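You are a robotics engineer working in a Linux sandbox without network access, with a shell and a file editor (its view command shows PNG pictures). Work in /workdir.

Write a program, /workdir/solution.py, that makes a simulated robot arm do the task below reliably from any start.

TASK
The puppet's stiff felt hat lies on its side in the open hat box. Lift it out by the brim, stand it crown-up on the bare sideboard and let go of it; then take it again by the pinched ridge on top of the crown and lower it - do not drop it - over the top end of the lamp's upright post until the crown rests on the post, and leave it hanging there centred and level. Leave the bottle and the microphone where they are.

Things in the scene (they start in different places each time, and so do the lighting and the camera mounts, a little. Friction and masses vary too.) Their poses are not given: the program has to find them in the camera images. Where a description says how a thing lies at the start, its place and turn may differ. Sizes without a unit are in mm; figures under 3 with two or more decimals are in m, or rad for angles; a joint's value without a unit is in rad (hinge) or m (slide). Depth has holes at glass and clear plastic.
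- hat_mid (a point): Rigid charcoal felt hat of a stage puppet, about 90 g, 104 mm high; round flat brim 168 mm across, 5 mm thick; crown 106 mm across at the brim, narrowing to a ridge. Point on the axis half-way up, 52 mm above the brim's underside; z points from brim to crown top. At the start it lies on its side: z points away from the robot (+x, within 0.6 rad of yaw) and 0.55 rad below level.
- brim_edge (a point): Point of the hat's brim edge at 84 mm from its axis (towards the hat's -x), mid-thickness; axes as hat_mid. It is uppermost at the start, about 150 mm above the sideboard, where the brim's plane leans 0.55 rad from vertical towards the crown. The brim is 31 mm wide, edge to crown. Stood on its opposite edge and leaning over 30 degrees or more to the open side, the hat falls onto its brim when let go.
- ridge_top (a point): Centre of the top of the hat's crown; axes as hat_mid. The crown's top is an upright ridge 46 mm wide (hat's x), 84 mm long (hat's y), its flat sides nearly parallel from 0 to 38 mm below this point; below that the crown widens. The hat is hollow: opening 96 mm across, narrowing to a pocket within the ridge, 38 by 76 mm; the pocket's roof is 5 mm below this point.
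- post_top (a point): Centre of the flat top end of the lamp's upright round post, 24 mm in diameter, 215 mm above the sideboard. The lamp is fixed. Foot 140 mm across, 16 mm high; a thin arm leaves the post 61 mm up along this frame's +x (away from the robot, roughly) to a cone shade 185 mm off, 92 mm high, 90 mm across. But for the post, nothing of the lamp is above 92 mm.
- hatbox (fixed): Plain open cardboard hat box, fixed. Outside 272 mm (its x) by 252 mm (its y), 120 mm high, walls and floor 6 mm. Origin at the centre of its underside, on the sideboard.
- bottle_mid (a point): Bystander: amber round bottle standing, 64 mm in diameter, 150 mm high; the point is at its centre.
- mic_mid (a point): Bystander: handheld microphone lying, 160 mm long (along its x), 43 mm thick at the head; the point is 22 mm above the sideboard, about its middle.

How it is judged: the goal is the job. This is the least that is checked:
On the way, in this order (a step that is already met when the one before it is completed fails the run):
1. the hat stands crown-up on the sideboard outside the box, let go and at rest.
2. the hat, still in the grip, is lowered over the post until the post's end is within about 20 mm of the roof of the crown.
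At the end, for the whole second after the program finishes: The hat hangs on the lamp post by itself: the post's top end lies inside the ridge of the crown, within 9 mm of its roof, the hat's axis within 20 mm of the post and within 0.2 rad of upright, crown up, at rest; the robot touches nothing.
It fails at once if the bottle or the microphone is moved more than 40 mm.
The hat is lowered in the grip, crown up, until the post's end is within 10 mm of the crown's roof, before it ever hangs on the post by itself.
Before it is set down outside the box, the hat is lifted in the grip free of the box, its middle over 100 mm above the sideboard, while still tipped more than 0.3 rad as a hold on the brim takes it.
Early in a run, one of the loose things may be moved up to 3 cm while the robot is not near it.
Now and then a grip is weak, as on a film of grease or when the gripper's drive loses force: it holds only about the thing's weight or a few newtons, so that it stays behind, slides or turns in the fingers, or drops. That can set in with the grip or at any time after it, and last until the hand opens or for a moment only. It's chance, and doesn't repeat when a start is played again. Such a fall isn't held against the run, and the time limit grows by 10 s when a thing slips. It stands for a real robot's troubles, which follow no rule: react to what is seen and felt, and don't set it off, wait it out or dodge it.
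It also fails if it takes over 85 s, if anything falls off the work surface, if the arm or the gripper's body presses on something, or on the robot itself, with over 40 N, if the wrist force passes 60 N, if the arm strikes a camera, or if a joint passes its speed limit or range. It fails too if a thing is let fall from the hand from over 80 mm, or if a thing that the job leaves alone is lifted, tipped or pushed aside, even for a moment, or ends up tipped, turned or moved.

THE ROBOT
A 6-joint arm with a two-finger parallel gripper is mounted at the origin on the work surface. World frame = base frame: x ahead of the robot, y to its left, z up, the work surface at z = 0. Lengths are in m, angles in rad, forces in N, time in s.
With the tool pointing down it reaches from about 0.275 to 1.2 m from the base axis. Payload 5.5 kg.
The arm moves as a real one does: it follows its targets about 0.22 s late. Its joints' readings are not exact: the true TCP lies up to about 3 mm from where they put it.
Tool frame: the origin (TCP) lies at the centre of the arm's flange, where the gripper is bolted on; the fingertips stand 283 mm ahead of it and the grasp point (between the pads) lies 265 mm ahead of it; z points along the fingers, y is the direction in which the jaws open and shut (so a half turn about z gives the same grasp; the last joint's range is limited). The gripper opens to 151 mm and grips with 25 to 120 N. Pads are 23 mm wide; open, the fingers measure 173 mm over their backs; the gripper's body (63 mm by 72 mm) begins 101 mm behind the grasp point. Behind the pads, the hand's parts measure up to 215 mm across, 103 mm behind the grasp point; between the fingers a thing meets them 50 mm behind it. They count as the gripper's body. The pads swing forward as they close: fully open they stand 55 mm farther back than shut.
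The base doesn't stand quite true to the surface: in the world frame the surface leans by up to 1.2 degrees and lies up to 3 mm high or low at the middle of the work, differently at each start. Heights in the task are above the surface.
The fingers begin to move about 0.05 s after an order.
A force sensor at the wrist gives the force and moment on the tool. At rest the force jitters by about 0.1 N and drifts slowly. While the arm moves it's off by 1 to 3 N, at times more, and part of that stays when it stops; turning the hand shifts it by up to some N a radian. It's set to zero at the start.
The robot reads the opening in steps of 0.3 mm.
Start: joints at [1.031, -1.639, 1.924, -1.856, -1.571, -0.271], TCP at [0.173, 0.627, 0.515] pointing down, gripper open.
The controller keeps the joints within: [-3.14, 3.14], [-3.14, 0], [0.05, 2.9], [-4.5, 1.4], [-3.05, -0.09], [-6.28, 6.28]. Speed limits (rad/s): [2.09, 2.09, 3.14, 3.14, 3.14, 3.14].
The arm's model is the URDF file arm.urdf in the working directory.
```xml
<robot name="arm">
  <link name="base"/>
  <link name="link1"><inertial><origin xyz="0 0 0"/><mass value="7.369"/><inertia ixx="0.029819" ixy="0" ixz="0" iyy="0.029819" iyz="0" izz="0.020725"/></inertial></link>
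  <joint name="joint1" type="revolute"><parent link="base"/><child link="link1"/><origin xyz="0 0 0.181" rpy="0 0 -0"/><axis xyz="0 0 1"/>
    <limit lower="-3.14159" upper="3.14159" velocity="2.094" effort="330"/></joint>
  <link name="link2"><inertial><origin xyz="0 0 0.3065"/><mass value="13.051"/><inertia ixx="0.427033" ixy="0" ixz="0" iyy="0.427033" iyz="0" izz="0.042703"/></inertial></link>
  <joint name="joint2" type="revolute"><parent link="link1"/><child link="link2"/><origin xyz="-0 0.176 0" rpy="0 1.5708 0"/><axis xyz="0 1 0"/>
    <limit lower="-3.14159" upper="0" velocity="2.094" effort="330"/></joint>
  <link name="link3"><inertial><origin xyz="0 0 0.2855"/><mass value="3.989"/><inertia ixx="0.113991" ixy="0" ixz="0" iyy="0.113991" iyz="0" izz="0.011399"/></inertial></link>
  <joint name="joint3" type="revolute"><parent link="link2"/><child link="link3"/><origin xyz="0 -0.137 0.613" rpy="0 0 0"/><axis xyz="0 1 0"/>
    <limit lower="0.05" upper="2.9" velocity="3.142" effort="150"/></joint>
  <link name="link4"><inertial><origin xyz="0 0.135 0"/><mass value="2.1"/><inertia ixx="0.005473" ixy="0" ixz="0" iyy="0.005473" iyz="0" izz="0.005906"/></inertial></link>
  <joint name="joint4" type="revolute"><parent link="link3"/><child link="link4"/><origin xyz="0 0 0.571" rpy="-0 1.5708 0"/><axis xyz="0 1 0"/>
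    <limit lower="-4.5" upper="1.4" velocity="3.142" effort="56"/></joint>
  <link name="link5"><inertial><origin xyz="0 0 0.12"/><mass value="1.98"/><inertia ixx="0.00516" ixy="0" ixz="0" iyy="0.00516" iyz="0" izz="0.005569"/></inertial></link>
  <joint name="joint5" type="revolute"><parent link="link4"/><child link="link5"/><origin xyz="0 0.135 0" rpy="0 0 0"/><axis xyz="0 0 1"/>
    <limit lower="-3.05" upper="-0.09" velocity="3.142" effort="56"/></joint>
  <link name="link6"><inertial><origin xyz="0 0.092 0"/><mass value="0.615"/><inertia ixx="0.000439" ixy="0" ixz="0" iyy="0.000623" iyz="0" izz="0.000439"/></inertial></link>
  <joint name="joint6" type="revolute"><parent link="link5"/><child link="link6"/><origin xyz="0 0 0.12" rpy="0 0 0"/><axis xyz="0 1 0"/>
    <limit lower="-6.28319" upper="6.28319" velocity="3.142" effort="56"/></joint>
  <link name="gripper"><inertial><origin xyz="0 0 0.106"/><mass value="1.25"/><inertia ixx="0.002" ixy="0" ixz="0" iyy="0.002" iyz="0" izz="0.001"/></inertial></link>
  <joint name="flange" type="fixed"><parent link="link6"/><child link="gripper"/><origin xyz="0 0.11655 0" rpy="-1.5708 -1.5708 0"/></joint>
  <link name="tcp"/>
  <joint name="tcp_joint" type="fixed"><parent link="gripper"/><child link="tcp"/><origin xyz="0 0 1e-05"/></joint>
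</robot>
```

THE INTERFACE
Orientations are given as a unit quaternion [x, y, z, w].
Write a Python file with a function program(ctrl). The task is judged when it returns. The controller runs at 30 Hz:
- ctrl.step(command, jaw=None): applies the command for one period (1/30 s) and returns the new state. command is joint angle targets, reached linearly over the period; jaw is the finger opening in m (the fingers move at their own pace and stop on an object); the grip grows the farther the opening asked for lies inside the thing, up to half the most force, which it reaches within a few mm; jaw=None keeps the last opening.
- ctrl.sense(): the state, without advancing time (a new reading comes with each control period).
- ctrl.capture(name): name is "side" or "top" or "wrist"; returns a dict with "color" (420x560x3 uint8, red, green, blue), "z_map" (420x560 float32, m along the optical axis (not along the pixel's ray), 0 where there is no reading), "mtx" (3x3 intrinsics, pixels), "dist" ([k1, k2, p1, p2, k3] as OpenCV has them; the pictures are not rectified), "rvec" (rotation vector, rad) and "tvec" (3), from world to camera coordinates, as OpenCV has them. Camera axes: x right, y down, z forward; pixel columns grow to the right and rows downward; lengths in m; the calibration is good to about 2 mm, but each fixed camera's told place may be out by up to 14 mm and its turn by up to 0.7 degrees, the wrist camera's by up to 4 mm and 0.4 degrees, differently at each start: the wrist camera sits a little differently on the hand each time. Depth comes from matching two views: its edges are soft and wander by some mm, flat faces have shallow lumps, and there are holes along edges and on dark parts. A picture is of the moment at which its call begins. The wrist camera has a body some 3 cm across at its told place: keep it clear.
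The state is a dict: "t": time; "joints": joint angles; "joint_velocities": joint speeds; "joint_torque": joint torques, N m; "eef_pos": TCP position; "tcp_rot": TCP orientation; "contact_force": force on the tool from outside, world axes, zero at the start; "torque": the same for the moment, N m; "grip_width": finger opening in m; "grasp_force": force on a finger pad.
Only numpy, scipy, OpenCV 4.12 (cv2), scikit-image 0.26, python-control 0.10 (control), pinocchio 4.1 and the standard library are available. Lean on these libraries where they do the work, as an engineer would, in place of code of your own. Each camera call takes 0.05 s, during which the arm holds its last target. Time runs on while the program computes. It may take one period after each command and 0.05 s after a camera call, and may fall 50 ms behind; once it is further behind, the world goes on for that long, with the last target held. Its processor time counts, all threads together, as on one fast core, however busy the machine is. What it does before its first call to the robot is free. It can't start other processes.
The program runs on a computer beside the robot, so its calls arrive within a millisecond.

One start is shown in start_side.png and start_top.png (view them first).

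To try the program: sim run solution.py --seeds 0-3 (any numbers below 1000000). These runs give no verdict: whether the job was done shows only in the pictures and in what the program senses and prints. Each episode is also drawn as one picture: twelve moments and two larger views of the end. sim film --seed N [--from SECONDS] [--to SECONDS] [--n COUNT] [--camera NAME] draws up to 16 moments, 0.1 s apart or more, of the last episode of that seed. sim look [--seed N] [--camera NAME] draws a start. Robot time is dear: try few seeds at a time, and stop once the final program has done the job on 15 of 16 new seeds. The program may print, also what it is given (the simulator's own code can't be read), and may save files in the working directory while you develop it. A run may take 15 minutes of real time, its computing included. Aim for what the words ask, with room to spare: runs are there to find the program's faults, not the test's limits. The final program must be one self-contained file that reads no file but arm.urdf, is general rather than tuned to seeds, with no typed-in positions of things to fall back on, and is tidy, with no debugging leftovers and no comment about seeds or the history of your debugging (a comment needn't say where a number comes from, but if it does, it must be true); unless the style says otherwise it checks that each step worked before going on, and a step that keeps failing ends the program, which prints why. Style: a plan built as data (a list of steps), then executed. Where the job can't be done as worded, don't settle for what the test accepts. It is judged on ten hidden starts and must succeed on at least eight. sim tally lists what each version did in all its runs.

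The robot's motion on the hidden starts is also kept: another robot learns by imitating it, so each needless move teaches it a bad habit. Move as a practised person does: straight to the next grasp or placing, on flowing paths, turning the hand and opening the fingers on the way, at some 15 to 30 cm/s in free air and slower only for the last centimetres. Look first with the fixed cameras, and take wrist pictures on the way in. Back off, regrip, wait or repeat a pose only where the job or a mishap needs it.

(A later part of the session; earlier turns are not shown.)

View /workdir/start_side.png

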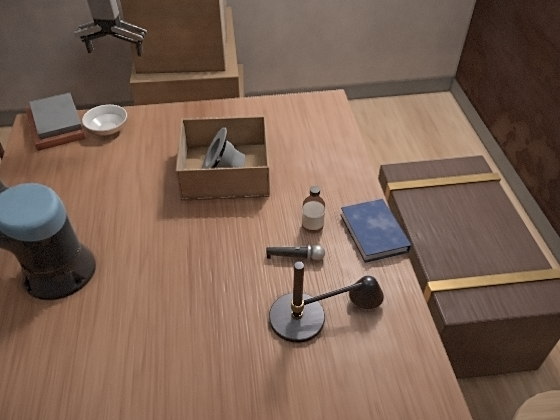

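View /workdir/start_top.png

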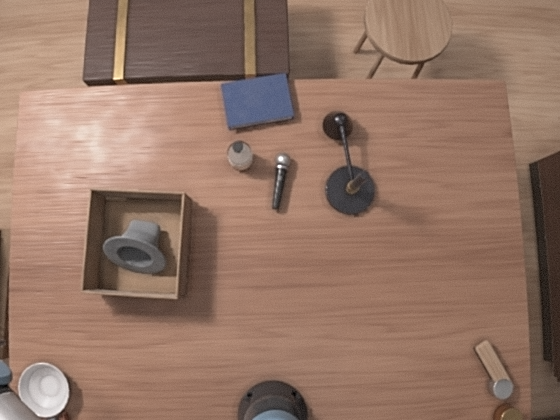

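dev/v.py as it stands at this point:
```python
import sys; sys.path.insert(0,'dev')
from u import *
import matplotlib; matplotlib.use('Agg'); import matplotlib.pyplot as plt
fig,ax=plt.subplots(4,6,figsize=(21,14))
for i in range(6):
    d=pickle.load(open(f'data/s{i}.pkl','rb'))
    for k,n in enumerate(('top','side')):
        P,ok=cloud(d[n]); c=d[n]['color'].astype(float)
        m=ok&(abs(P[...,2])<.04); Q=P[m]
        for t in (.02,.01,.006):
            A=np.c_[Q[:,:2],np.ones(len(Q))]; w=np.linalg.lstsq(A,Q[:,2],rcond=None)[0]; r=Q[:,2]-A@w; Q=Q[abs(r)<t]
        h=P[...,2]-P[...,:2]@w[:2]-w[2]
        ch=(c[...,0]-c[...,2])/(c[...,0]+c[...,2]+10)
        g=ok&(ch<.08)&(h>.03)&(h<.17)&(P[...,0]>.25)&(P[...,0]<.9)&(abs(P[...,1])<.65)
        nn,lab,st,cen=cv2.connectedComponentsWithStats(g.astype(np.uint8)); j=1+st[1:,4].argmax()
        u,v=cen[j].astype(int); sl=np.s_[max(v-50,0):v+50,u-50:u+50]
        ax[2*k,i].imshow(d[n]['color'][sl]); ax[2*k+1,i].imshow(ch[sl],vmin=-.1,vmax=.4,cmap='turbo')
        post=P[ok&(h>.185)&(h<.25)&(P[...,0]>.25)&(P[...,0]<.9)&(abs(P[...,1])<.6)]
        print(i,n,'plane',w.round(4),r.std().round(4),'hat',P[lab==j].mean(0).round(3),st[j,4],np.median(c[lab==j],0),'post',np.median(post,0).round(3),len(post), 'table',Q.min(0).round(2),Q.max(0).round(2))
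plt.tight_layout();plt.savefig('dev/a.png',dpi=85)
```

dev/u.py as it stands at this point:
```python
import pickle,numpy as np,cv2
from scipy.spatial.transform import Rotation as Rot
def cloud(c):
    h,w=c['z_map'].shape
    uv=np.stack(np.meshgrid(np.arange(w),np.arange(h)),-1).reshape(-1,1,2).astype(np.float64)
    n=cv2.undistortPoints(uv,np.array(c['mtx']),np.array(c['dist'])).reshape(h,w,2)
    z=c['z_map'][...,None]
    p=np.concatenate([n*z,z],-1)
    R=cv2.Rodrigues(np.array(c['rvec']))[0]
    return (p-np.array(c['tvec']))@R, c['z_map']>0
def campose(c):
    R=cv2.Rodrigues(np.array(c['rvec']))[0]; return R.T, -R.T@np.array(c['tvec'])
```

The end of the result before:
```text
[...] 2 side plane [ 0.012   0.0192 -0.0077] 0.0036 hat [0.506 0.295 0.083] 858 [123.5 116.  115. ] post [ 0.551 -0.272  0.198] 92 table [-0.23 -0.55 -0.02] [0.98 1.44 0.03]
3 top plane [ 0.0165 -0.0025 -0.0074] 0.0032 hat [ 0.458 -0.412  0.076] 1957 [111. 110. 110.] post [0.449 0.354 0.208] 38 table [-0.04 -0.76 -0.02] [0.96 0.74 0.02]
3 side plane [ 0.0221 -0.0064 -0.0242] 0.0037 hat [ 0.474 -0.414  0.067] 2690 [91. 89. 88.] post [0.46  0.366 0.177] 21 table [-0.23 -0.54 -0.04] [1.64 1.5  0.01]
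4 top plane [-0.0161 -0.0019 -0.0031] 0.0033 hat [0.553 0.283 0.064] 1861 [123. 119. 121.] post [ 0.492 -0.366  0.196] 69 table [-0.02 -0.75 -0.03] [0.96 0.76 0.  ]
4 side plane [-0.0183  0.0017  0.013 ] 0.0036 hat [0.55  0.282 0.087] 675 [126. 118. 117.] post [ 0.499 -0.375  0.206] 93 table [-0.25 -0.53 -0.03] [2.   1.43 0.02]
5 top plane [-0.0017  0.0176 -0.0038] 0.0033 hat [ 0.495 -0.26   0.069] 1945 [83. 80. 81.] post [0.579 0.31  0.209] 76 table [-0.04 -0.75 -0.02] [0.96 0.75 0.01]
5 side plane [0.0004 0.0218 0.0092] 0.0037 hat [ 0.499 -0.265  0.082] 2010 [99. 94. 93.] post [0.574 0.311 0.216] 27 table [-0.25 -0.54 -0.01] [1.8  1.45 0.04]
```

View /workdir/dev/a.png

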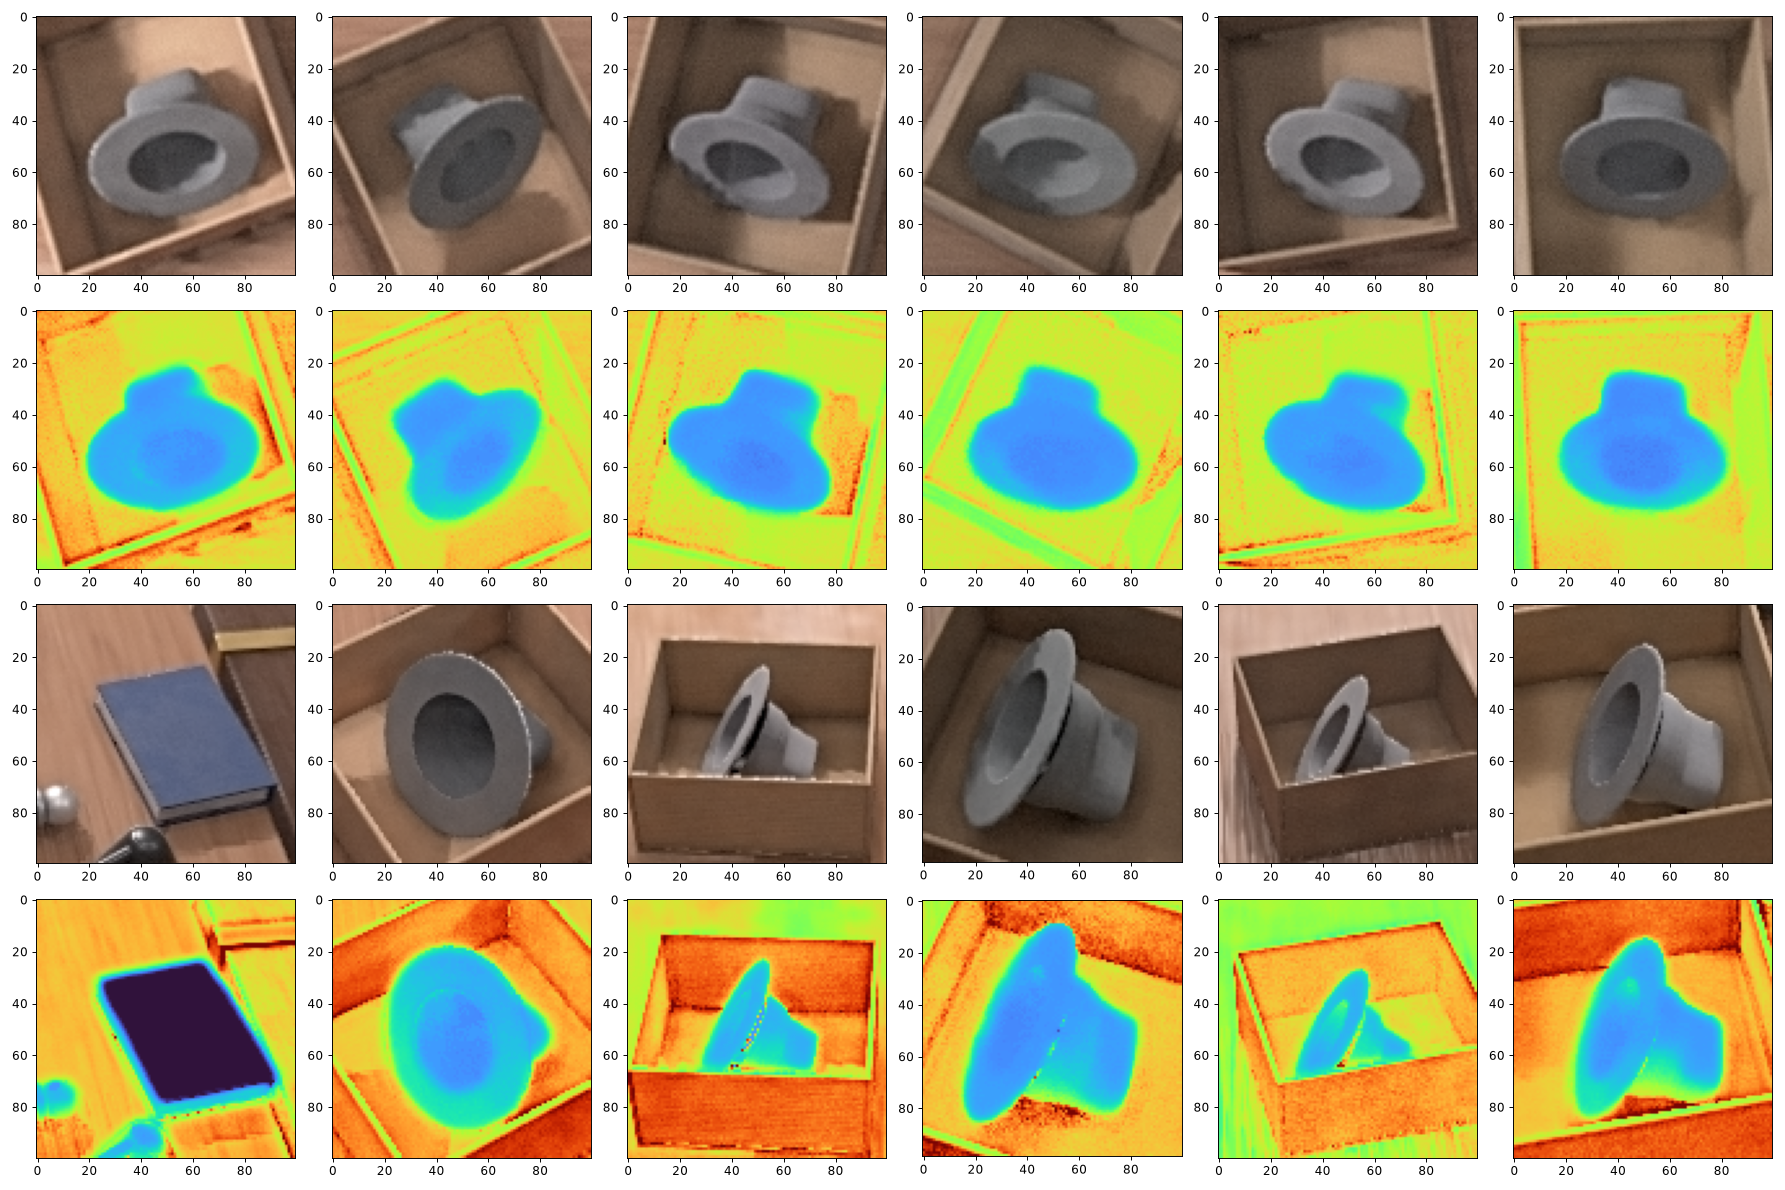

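```bash
cd /workdir; cat > dev/explore.py <<'E'
import numpy as np, cv2, pickle, pinocchio as pin
from scipy.spatial.transform import Rotation as Rot, Slerp
M=pin.buildModelFromUrdf('arm.urdf'); D=M.createData(); F=M.getFrameId('tcp')
def fk(q):
    pin.framesForwardKinematics(M,D,q); return D.oMf[F].homogeneous.copy()
def ik(T,q):
    q=q.copy(); G=pin.SE3(T)
    for _ in range(30):
        pin.framesForwardKinematics(M,D,q); e=pin.log6(D.oMf[F].actInv(G)).vector
        if np.abs(e).max()<1e-6: break
        q+=np.linalg.solve(pin.computeFrameJacobian(M,D,q,F),e)
    return q
def cloud(c):
    h,w=c['z_map'].shape
    uv=np.stack(np.meshgrid(np.arange(w),np.arange(h)),-1).reshape(-1,1,2).astype(np.float64)
    n=cv2.undistortPoints(uv,np.array(c['mtx']),np.array(c['dist'])).reshape(h,w,2)
    z=c['z_map'][...,None]
    R=cv2.Rodrigues(np.array(c['rvec']))[0]
    return (np.concatenate([n*z,z],-1)-np.array(c['tvec']))@R, c['z_map']>0
def tool(yaw,pitch):
    # pitch: tool z leans towards heading by this angle from straight down
    return Rot.from_euler('ZY',[yaw,-pitch]).as_matrix()@np.array([[0,1,0],[1,0,0],[0,0,-1.]])
def program(ctrl):
    log=[];pics=[]
    S={'q':ctrl.sense()['joints'].copy()}
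    def snap(tag,*names):
        for n in names or ('wrist',): 
            s=ctrl.sense(); pics.append((tag,n,s,ctrl.capture(n)))
    def step(q,jaw=None):
        S['q']=q; s=ctrl.step(q,jaw); log.append((q.copy(),jaw,s)); return s
    def hold(t,jaw=None):
        for _ in range(int(t*30)): step(S['q'],jaw)
    def now():
        T=fk(S['q']); return T[:3,3]+T[:3,2]*.265,T[:3,:3]
    def goto(p,R):
        T=np.eye(4);T[:3,:3]=R;T[:3,3]=p-R[:,2]*.265; return ik(T,S['q'])
    def move(p,R,t,jaw=None,shots=(),tag=''):
        p0,R0=now(); sl=Slerp([0,1],Rot.from_matrix([R0,R])); n=int(t*30)
        for i in range(1,n+1):
            u=i/n; u=u*u*(3-2*u); step(goto(p0+(p-p0)*u,sl(u).as_matrix()),jaw)
            if i in [int(x*n) for x in shots]: snap(tag+'mv%d'%i)
    snap('start','top','side','wrist')
    c=pics[0][3]; P,ok=cloud(c); col=c['color'].astype(float); ch=(col[...,0]-col[...,2])/(col[...,0]+col[...,2]+10)
    reg=(P[...,0]>.25)&(P[...,0]<.8)&(abs(P[...,1])<.6)
    post=np.median(P[ok&reg&(P[...,2]>.185)&(P[...,2]<.25)],0)
    def hat(c):
        P,ok=cloud(c); col=c['color'].astype(float); ch=(col[...,0]-col[...,2])/(col[...,0]+col[...,2]+10)
        g=ok&(abs(ch)<.08)&(P[...,2]>.0)&(P[...,2]<.18)&(P[...,0]>.25)&(P[...,0]<.8)&(P[...,1]*post[1]<-.03)
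        nn,lab,st,cen=cv2.connectedComponentsWithStats(g.astype(np.uint8)); j=1+st[1:,4].argmax()
        Q=P[cv2.erode((lab==j).astype(np.uint8),np.ones((3,3)))>0]; Qs=Q[::max(1,len(Q)//1500)]
        best=(0,)
        for yaw in np.arange(-.7,.7,.03):
            n=Rot.from_euler('ZY',[yaw,.55]).apply([1,0,0]); d=Qs@n
            hh,e=np.histogram(d,np.arange(d.min(),d.max(),.002)); hh=np.convolve(hh,[1,1,1],'same')
            if hh.max()>best[0]: best=(hh.max(),yaw,e[hh.argmax()]+.001,n)
        _,yaw,d0,n=best; B=Q[abs(Q@n-d0)<.005]
        up=Rot.from_euler('ZY',[yaw,.55]).apply([0,0,1]); y=np.cross(up,n)
        yc=np.percentile(B@y,[.5,99.5]).mean(); top=np.percentile(B@up,99.7)+.002
        return yaw,n*(d0+.0025)+y*yc+up*top,up,n
    yaw,edge,up,n=hat(c); print('top',yaw,edge,post)
    move(edge+[-.08,0,.16],tool(yaw,.25),2,shots=(.6,.8)); hold(.5); snap('A','wrist')
    yaw,edge,up,n=hat(pics[-1][3]); print('wrist',yaw,edge)
    for w in (.12,.09,.07,.046,.03,.015,0.):
        hold(.6,w); snap('jaw%g'%w,'wrist','side')
    Rg=tool(yaw,-.55)
    move(edge+up*.12,Rg,1.5,.05,shots=(.5,.8)); hold(.4); snap('B')
    move(edge+up*.05,Rg,.7); hold(.4); snap('C')
    move(edge-up*.003,Rg,.8); hold(.4); snap('D')
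    hold(.8,0.); snap('gripped','wrist','side'); print(ctrl.sense())
    move(edge+[0,0,.18],Rg,1.2); hold(.3); snap('lifted','wrist','side')
    hd=np.sign(post[1])*1.3; al=.5; h=np.array([np.cos(hd),np.sin(hd),0])
    Rp=tool(hd,np.pi/2-al); far=np.array([.36,0,0])+h*.13
    g=far-Rp[:,2]*.165
    move(g+[0,0,.2],Rp,2.5,shots=(.5,.8)); print('q',S['q'])
    move(g+[0,0,.04],Rp,1.2,shots=(.5,)); hold(.4); snap('above','wrist','side','top')
    f0=ctrl.sense()['contact_force']; p,_=now()
    for i in range(120):
        p=p-[0,0,.0006]; s=step(goto(p,Rp))
        if s['contact_force'][2]-f0[2]>2: break
    print('touch',i,p-g,s['contact_force']-f0)
    step(s['joints'].copy()); hold(.4); print(ctrl.sense()['contact_force']-f0); snap('touch','wrist','side')
    hold(.4,.025); p,_=now()
    move(p-Rp[:,2]*.05,Rp,.7); hold(.5); snap('released','wrist','side','top')
    cen=far-h*.084
    move(cen-h*.12+[0,0,.22],tool(hd,.5),1.3,.08); hold(.4); snap('S1')
    move(cen+[0,0,.2],tool(hd,0),1.); hold(.4); snap('S2','wrist','side')
    move(cen+h*.1+[0,0,.2],tool(hd,-.5),1.); hold(.4); snap('S3')
    sd=np.cross([0,0,1],h)
    move(cen+sd*.09+[0,0,.17],Rot.from_rotvec(-h*.5).as_matrix()@tool(hd,0),1.); hold(.4); snap('S4')
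    move(cen+[0,0,.2],tool(hd,0),.8)
    move(post+[0,0,.2],tool(hd,0),1.8,shots=(.5,.7,.85)); hold(.4); snap('P1')
    move(post+[0,0,.08],tool(hd,0),.8); hold(.4); snap('P2')
    pickle.dump((log,pics),open('data/explore.pkl','wb'))
E
time sim run dev/explore.py --seeds 2; ls pics
```

```text
seed 2: stopped at 34.50 s: the program stopped with an error, or used up its computing time (34.5 s)
  peaks (forces smoothed over 0.04 s; joint_speed as a share of its limit): {'wrist_N': 16.28, 'joint_speed': 0.59}
  printed:
    Traceback (most recent call last):
      File "/workdir/dev/explore.py", line 93, in program
        pickle.dump((log,pics),open('data/explore.pkl','wb'))
        ~~~~~~~~~~~^^^^^^^^^^^^^^^^^^^^^^^^^^^^^^^^^^^^^^^^^^
    OSError: [Errno 27] File too large
    top -0.1899999999999995 [0.51476276 0.28221827 0.1637806 ] [ 0.54459476 -0.27284053  0.21431369]
    wrist -0.21999999999999953 [0.50871619 0.280161   0.15471851]
    {'t': 13.05, 'joints': array([ 0.0886434 , -1.40446111,  1.85159245, -1.48918708, -1.41094991,
           -1.305495  ]), 'joint_velocities': array([ 0.0004351 ,  0.00070988,  0.00046549, -0.0006908 , -0.00047932,
           -0.00050494]), 'joint_torque': array([-2.20705100e+00, -5.13266903e+01, -3.84395597e+01, -5.27161886e+00,
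           -6.82093103e-01, -1.57246280e-02]), 'eef_pos': array([0.64227803, 0.25039506, 0.37875495]), 'tcp_rot': array([ 0.75111901,  0.60169598, -0.16967803, -0.21211208]), 'contact_force': array([-3.8434546 ,  0.70940211, 14.83117917]), 'torque': array([0.51484247, 2.78145669, 0.02219596]), 'grasp_force': 45.03537850923749, 'grip_width': 0.001841}
    q [ 0.48455566 -1.96742824  2.40303217 -1.63602296 -2.60139601  0.42516563]
    touch 76 [-2.03314381e-07 -1.07027738e-07 -6.19991311e-03] [-0.38961729  0.69196747  2.24002941]
    [ 0.43221719 -0.99179331  1.44299541]
seed 2 drawn, picture: /workdir/pics/film_7_2.png
1 run
film_7_2.png

real	0m59.415s
user	0m0.031s
sys	0m0.004s
```

View /workdir/pics/film_7_2.png

```bash
cd /workdir; ls -la data; cat > dev/v.py <<'E'
import pickle
u=pickle._Unpickler(open('data/explore.pkl','rb'))
try: u.load()
except Exception as e: print(repr(e))
vals=list(u.memo.values())
log=[v for v in vals if isinstance(v,list)][0]
pics=[v for v in vals if isinstance(v,tuple) and len(v)==4 and isinstance(v[0],str) and isinstance(v[3],dict)]
print(len(log),[(p[0],p[1]) for p in pics])
pickle.dump((log,pics),open('data/ex1.pkl','wb'))
E
python3 dev/v.py
```

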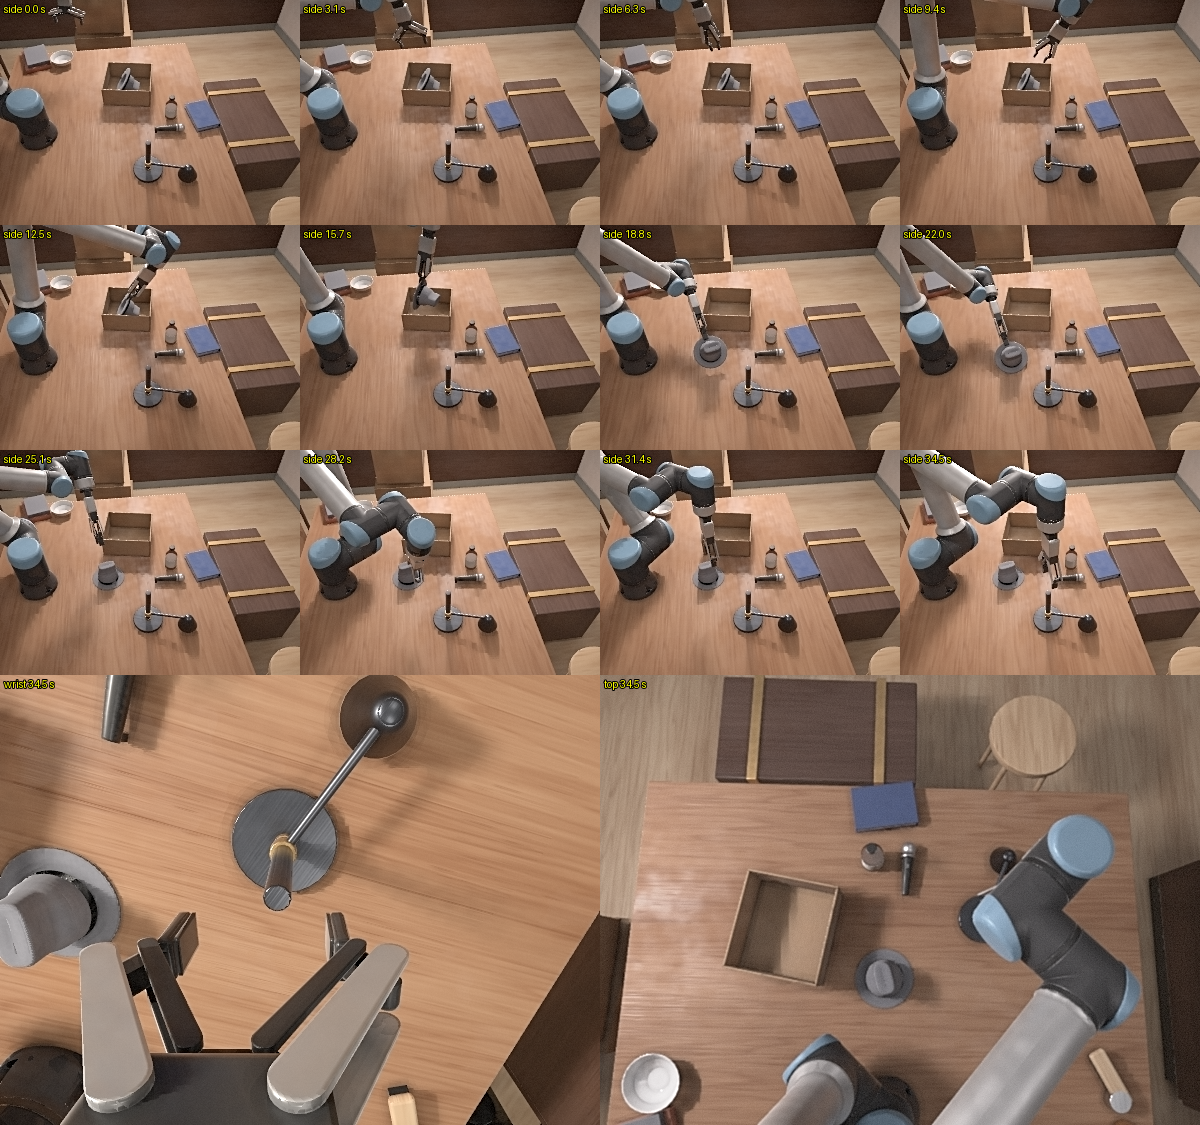

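```text
total 113808
drwxr-xr-x 2 agent agent     4096 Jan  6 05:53 .
drwxr-xr-x 7 agent agent     4096 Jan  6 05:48 ..
-rw-r--r-- 1 agent agent 67108864 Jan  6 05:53 explore.pkl
-rw-r--r-- 1 agent agent  8234831 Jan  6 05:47 s0.pkl
-rw-r--r-- 1 agent agent  8234831 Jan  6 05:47 s1.pkl
-rw-r--r-- 1 agent agent  8234831 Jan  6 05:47 s2.pkl
-rw-r--r-- 1 agent agent  8234831 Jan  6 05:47 s3.pkl
-rw-r--r-- 1 agent agent  8234831 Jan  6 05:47 s4.pkl
-rw-r--r-- 1 agent agent  8234831 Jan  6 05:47 s5.pkl
EOFError()
960 [('start', 'top'), ('start', 'side'), ('start', 'wrist'), ('mv36', 'wrist'), ('mv48', 'wrist'), ('A', 'wrist'), ('jaw0.12', 'wrist'), ('jaw0.12', 'side'), ('jaw0.09', 'wrist'), ('jaw0.09', 'side'), ('jaw0.07', 'wrist'), ('jaw0.07', 'side'), ('jaw0.046', 'wrist'), ('jaw0.046', 'side'), ('jaw0.03', 'wrist'), ('jaw0.03', 'side'), ('jaw0.015', 'wrist'), ('jaw0.015', 'side'), ('jaw0', 'wrist'), ('jaw0', 'side'), ('mv22', 'wrist'), ('mv36', 'wrist'), ('B', 'wrist'), ('C', 'wrist'), ('D', 'wrist'), ('gripped', 'wrist'), ('gripped', 'side'), ('lifted', 'wrist'), ('lifted', 'side'), ('mv37', 'wrist'), ('mv60', 'wrist'), ('mv18', 'wrist'), ('above', 'wrist'), ('above', 'side'), ('above', 'top'), ('touch', 'wrist'), ('touch', 'side'), ('released', 'wrist'), ('released', 'side'), ('released', 'top')]
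```

```bash
cd /workdir; rm data/explore.pkl; cat > dev/v.py <<'E'
import sys; sys.path.insert(0,'dev')
from u import *
import matplotlib; matplotlib.use('Agg'); import matplotlib.pyplot as plt
log,pics=pickle.load(open('data/ex1.pkl','rb'))
W=[p for p in pics if p[1]=='wrist' and p[0] not in('start','jaw0.12','jaw0.09','jaw0.07','jaw0.03','jaw0.015')]
ims=[]
for t,n,s,c in W[:16]:
    im=c['color'][...,::-1].copy(); cv2.putText(im,t,(5,20),0,.7,(0,255,255),2); ims.append(im)
while len(ims)<16: ims.append(ims[0]*0)
cv2.imwrite('dev/a.png',cv2.resize(np.vstack([np.hstack(ims[i:i+4]) for i in range(0,16,4)]),None,fx=.85,fy=.85))
t=np.array([l[2]['t'] for l in log]); q=np.array([l[0] for l in log]); qm=np.array([l[2]['joints'] for l in log])
fig,ax=plt.subplots(5,1,figsize=(20,14),sharex=True)
ax[0].plot(t,q[:,[0,3,5]]);ax[0].plot(t,qm[:,[0,3,5]],'--')
ax[1].plot(t,[l[2]['contact_force'] for l in log]);ax[1].set_ylim(-5,5)
ax[2].plot(t,[l[2]['torque'] for l in log]);ax[2].set_ylim(-1.5,1.5)
ax[3].plot(t,[l[2]['grip_width'] for l in log]);ax[4].plot(t,[l[2]['grasp_force'] for l in log])
for a in ax:a.grid()
plt.tight_layout();plt.savefig('dev/b.png',dpi=85)
for l in log:
    s=l[2]
    if 12.2<s['t']<13.4 or 21.7<s['t']<23.6: print('%.3f'%s['t'],l[1],'%.4f %.1f'%(s['grip_width'],s['grasp_force']),s['contact_force'].round(2),s['torque'].round(2),s['eef_pos'].round(4))
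# lag model
from scipy.optimize import least_squares
from scipy.signal import lsim
tt=np.arange(0,t[-1],.002)
tc=np.ravel(np.c_[t-1/30+1e-6,t]); 
def cmd(j): return np.interp(tt,tc,np.ravel(np.c_[np.r_[q[0,j],q[:-1,j]],q[:,j]]))-q[0,j]
for j in (0,1,3,5):
    u=cmd(j)
    def res(x):
        y=lsim(([1],[x[1]**2,x[2],1]),u,tt)[1]; return np.interp(t-x[0],tt,y)+q[0,j]-qm[:,j]
    r=least_squares(res,[.1,.05,.1],max_nfev=12); print(j,r.x,abs(r.fun).max())
E
python3 dev/v.py
```

View /workdir/dev/a.png

View /workdir/dev/b.png

```text
12.217 0.0 0.0484 0.0 [ 0.3  -0.08 -0.16] [-0.38 -1.64 -0.05] [0.6424 0.2503 0.3782]
12.250 0.0 0.0437 0.0 [ 0.27 -0.03 -0.36] [-0.38 -1.62 -0.03] [0.6424 0.2503 0.3782]
12.283 0.0 0.0384 0.0 [ 0.12 -0.12 -0.35] [-0.35 -1.6  -0.04] [0.6424 0.2503 0.3781]
12.317 0.0 0.0331 0.0 [-0.05 -0.11 -0.29] [-0.37 -1.64 -0.04] [0.6424 0.2503 0.3781]
12.350 0.0 0.0276 0.0 [ 0.37 -0.19 -0.43] [-0.37 -1.64 -0.01] [0.6424 0.2503 0.3781]
12.383 0.0 0.0224 0.0 [ 0.11 -0.18 -0.39] [-0.37 -1.61 -0.02] [0.6424 0.2503 0.3781]
12.417 0.0 0.0171 0.0 [ 0.27 -0.04 -0.35] [-0.37 -1.64 -0.03] [0.6424 0.2503 0.3781]
12.450 0.0 0.0116 0.0 [ 0.19 -0.11 -0.52] [-0.36 -1.63 -0.02] [0.6424 0.2503 0.3781]
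12.483 0.0 0.0066 5.8 [-3.96  0.28 14.42] [0.52 2.82 0.03] [0.6423 0.2503 0.3781]
12.517 0.0 0.0021 38.7 [-4.31  0.48 21.73] [0.88 4.49 0.06] [0.6423 0.2504 0.3785]
12.550 0.0 0.0018 45.2 [-3.9   0.29 14.98] [0.54 2.83 0.03] [0.6423 0.2504 0.3787]
12.583 0.0 0.0018 45.0 [-4.    0.51 14.96] [0.54 2.82 0.04] [0.6423 0.2504 0.3787]
12.617 0.0 0.0018 45.0 [-3.84  0.75 14.97] [0.51 2.81 0.05] [0.6423 0.2504 0.3787]
12.650 0.0 0.0018 45.0 [-4.02  0.55 14.85] [0.51 2.8  0.03] [0.6423 0.2504 0.3788]
12.683 0.0 0.0018 45.0 [-4.13  0.61 14.9 ] [0.53 2.8  0.02] [0.6423 0.2504 0.3788]
12.717 0.0 0.0018 45.0 [-4.02  0.65 14.9 ] [0.52 2.79 0.03] [0.6423 0.2504 0.3788]
12.750 0.0 0.0018 45.0 [-3.93  0.61 14.77] [0.53 2.8  0.03] [0.6423 0.2504 0.3788]
12.783 0.0 0.0018 45.0 [-4.    0.51 14.82] [0.52 2.79 0.05] [0.6423 0.2504 0.3788]
12.817 0.0 0.0018 45.0 [-4.06  0.5  14.82] [0.52 2.79 0.02] [0.6423 0.2504 0.3788]
12.850 0.0 0.0018 45.0 [-4.06  0.56 14.92] [0.52 2.8  0.03] [0.6423 0.2504 0.3788]
12.883 0.0 0.0018 45.0 [-3.88  0.53 14.84] [0.51 2.78 0.03] [0.6423 0.2504 0.3788]
12.917 0.0 0.0018 45.0 [-4.    0.59 14.89] [0.54 2.79 0.03] [0.6423 0.2504 0.3788]
12.950 0.0 0.0018 45.0 [-3.84  0.42 14.86] [0.52 2.79 0.05] [0.6423 0.2504 0.3788]
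13.083 None 0.0018 45.0 [-3.85  0.44 14.63] [0.52 2.78 0.03] [0.6423 0.2504 0.3788]
13.117 None 0.0018 45.0 [-3.95  0.67 14.41] [0.51 2.72 0.02] [0.6423 0.2504 0.3788]
13.150 None 0.0018 45.0 [-3.43  0.65 12.84] [0.45 2.28 0.01] [0.6423 0.2504 0.3788]
13.183 None 0.0018 44.9 [-2.8   0.43  8.56] [0.26 1.23 0.  ] [0.6423 0.2504 0.3789]
13.217 None 0.0018 44.9 [-1.18  0.28  1.91] [-0.09 -0.62 -0.06] [0.6423 0.2504 0.3793]
13.250 None 0.0018 44.8 [ 0.19  0.25 -1.94] [-0.45 -1.98 -0.02] [0.6423 0.2503 0.3798]
13.283 None 0.0018 44.9 [ 0.35  0.25 -2.39] [-0.43 -1.91 -0.01] [0.6423 0.2503 0.3809]
13.317 None 0.0018 44.9 [ 0.35  0.3  -2.34] [-0.44 -1.92 -0.02] [0.6423 0.2503 0.3825]
13.350 None 0.0018 44.9 [ 0.07 -0.03 -2.97] [-0.44 -1.91 -0.03] [0.6423 0.2502 0.3846]
13.383 None 0.0018 44.9 [ 0.14 -0.32 -2.68] [-0.42 -1.9  -0.03] [0.6424 0.2502 0.3874]
21.717 None 0.0018 45.4 [-0.86  0.59  2.18] [2.06 0.57 0.01] [0.2939 0.2384 0.2024]
21.750 None 0.0018 45.2 [-0.8   0.25  1.65] [2.08 0.59 0.01] [0.2939 0.2383 0.2025]
21.783 None 0.0018 45.1 [-0.58 -0.4   1.41] [ 2.07  0.6  -0.01] [0.2939 0.2383 0.2027]
21.817 None 0.0018 45.0 [-0.22 -0.47  1.23] [ 2.12  0.61 -0.01] [0.2939 0.2383 0.2028]
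21.850 None 0.0018 44.9 [-0.4  -0.73  1.24] [ 2.15  0.62 -0.01] [0.2939 0.2383 0.203 ]
21.883 None 0.0018 44.9 [-0.43 -0.77  1.44] [ 2.2   0.62 -0.01] [0.2939 0.2384 0.2032]
21.917 None 0.0018 44.9 [-0.21 -0.66  1.12] [2.22 0.64 0.01] [0.2939 0.2384 0.2033]
21.950 None 0.0018 44.9 [-0.33 -0.59  0.88] [ 2.23  0.63 -0.  ] [0.2939 0.2384 0.2034]
21.983 None 0.0018 44.9 [-0.29 -0.65  0.91] [2.26 0.64 0.01] [0.2939 0.2384 0.2035]
22.017 None 0.0018 44.9 [-0.4  -0.82  0.85] [2.26 0.64 0.01] [0.2939 0.2384 0.2035]
22.050 None 0.0018 44.9 [-0.19 -0.68  0.86] [2.27 0.65 0.01] [0.2939 0.2384 0.2036]
22.183 0.025 0.0018 44.9 [-0.56 -0.41  0.89] [ 2.27  0.65 -0.  ] [0.2939 0.2384 0.2037]
22.217 0.025 0.0034 14.5 [-0.3   0.19  0.74] [2.53 0.72 0.02] [0.2939 0.2384 0.2037]
22.250 0.025 0.0082 0.3 [-0.38 -0.38  0.39] [2.75 0.76 0.04] [0.2939 0.2384 0.2037]
22.283 0.025 0.0137 0.3 [-0.55 -0.24  0.47] [2.76 0.77 0.04] [0.2939 0.2384 0.2037]
22.317 0.025 0.0189 0.3 [-0.36 -0.16  0.17] [2.78 0.77 0.03] [0.2939 0.2384 0.2037]
22.350 0.025 0.0239 0.2 [-0.54 -0.06 -0.04] [2.82 0.81 0.02] [0.2939 0.2384 0.2037]
22.383 0.025 0.0250 0.2 [-0.13 -0.15  0.11] [2.78 0.77 0.03] [0.2939 0.2384 0.2037]
22.417 0.025 0.0250 0.2 [-0.36 -0.11 -0.  ] [ 2.77  0.79 -0.  ] [0.2939 0.2384 0.2037]
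22.450 0.025 0.0250 0.2 [-0.44  0.04  0.04] [2.76 0.77 0.  ] [0.2939 0.2384 0.2037]
22.483 0.025 0.0250 0.2 [-0.34 -0.2  -0.16] [2.78 0.79 0.01] [0.2939 0.2384 0.2037]
22.517 0.025 0.0250 0.2 [-0.29 -0.22  0.01] [2.78 0.78 0.02] [0.2939 0.2384 0.2037]
22.550 0.025 0.0250 0.2 [-0.4  -0.32 -0.19] [2.78 0.8  0.03] [0.2939 0.2384 0.2037]
22.583 None 0.0250 0.2 [-0.38 -0.03  0.07] [2.79 0.78 0.03] [0.2939 0.2384 0.2037]
22.617 None 0.0250 0.2 [-0.34 -0.36 -0.  ] [2.78 0.78 0.03] [0.2938 0.2384 0.2037]
22.650 None 0.0250 0.2 [-0.53 -0.4  -0.06] [ 2.78  0.78 -0.  ] [0.2938 0.2384 0.2037]
22.683 None 0.0250 0.2 [-0.48 -0.25  0.02] [2.78 0.77 0.01] [0.2938 0.2385 0.2038]
22.717 None 0.0250 0.2 [-0.24 -0.33 -0.39] [2.78 0.79 0.01] [0.2937 0.2388 0.2039]
22.750 None 0.0250 0.2 [-0.57 -0.62 -0.21] [2.76 0.77 0.04] [0.2935 0.2394 0.2042]
22.783 None 0.0250 0.2 [-0.98 -0.73  0.09] [2.76 0.79 0.04] [0.2933 0.2402 0.2046]
22.817 None 0.0250 0.2 [-0.14 -0.69 -0.01] [2.78 0.76 0.02] [0.293  0.2412 0.2052]
22.850 None 0.0250 0.2 [-0.57 -0.59 -0.6 ] [2.79 0.79 0.01] [0.2927 0.2426 0.206 ]
22.883 None 0.0250 0.2 [-0.63 -0.72 -0.29] [2.78 0.77 0.01] [0.2922 0.2442 0.2069]
22.917 None 0.0250 0.2 [-0.41 -0.67 -0.25] [2.77 0.8  0.04] [0.2918 0.2461 0.2079]
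22.950 None 0.0250 0.2 [-0.48 -0.33 -0.84] [2.78 0.77 0.01] [0.2912 0.2482 0.2091]
22.983 None 0.0250 0.2 [-0.76 -0.39 -0.44] [2.79 0.79 0.03] [0.2906 0.2506 0.2104]
23.017 None 0.0250 0.2 [-0.68 -0.21  0.27] [2.79 0.79 0.02] [0.29   0.2531 0.2118]
23.050 None 0.0250 0.2 [-0.98 -0.24 -0.61] [2.79 0.77 0.03] [0.2893 0.2557 0.2132]
23.083 None 0.0250 0.2 [-0.5   0.02 -0.66] [2.79 0.78 0.03] [0.2886 0.2583 0.2147]
23.117 None 0.0250 0.2 [-0.81 -0.5  -0.03] [2.8  0.8  0.03] [0.2879 0.261  0.2162]
23.150 None 0.0250 0.2 [-0.75 -0.28  0.47] [2.78 0.8  0.02] [0.2872 0.2637 0.2177]
23.183 None 0.0250 0.2 [-0.05  0.02  0.21] [2.78 0.8  0.01] [0.2865 0.2662 0.2192]
23.217 None 0.0250 0.2 [-0.1   0.33  0.11] [2.79 0.78 0.02] [0.2858 0.2686 0.2206]
23.250 None 0.0250 0.2 [-0.36  0.24 -0.02] [2.8  0.77 0.02] [0.2852 0.2709 0.2219]
23.283 None 0.0250 0.2 [-1.02  0.41  0.42] [ 2.8   0.79 -0.01] [0.2846 0.2729 0.2231]
23.317 None 0.0250 0.2 [-0.68  0.36  0.33] [2.79 0.79 0.03] [0.2841 0.2746 0.2241]
23.350 None 0.0250 0.2 [-0.49  0.48  0.41] [2.79 0.79 0.03] [0.2837 0.276  0.2249]
23.383 None 0.0250 0.2 [-0.46  0.67  0.2 ] [2.79 0.79 0.02] [0.2834 0.2771 0.2256]
23.417 None 0.0250 0.2 [-0.61  0.39  0.09] [2.8  0.79 0.02] [0.2831 0.278  0.2261]
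23.450 None 0.0250 0.2 [-0.62  0.11  0.33] [2.78 0.8  0.02] [0.2829 0.2786 0.2265]
23.483 None 0.0250 0.2 [-0.61  0.16  0.09] [2.79 0.78 0.02] [0.2827 0.2791 0.2268]
23.517 None 0.0250 0.2 [-0.75  0.05  0.17] [2.79 0.78 0.03] [0.2826 0.2795 0.227 ]
23.550 None 0.0250 0.2 [-0.61 -0.1  -0.06] [2.77 0.79 0.03] [0.2825 0.2798 0.2272]
23.583 None 0.0250 0.2 [-0.47 -0.28  0.12] [2.8  0.78 0.01] [0.2824 0.28   0.2273]
0 [0.03330758 0.08370583 0.17308688] 0.00040322750639365523
1 [0.03642522 0.08121372 0.16996358] 0.0005585155152618704
3 [0.03138835 0.08354704 0.17504236] 0.0013176919939383858
5 [0.03223316 0.08297145 0.17416949] 0.00047017256241571603
```

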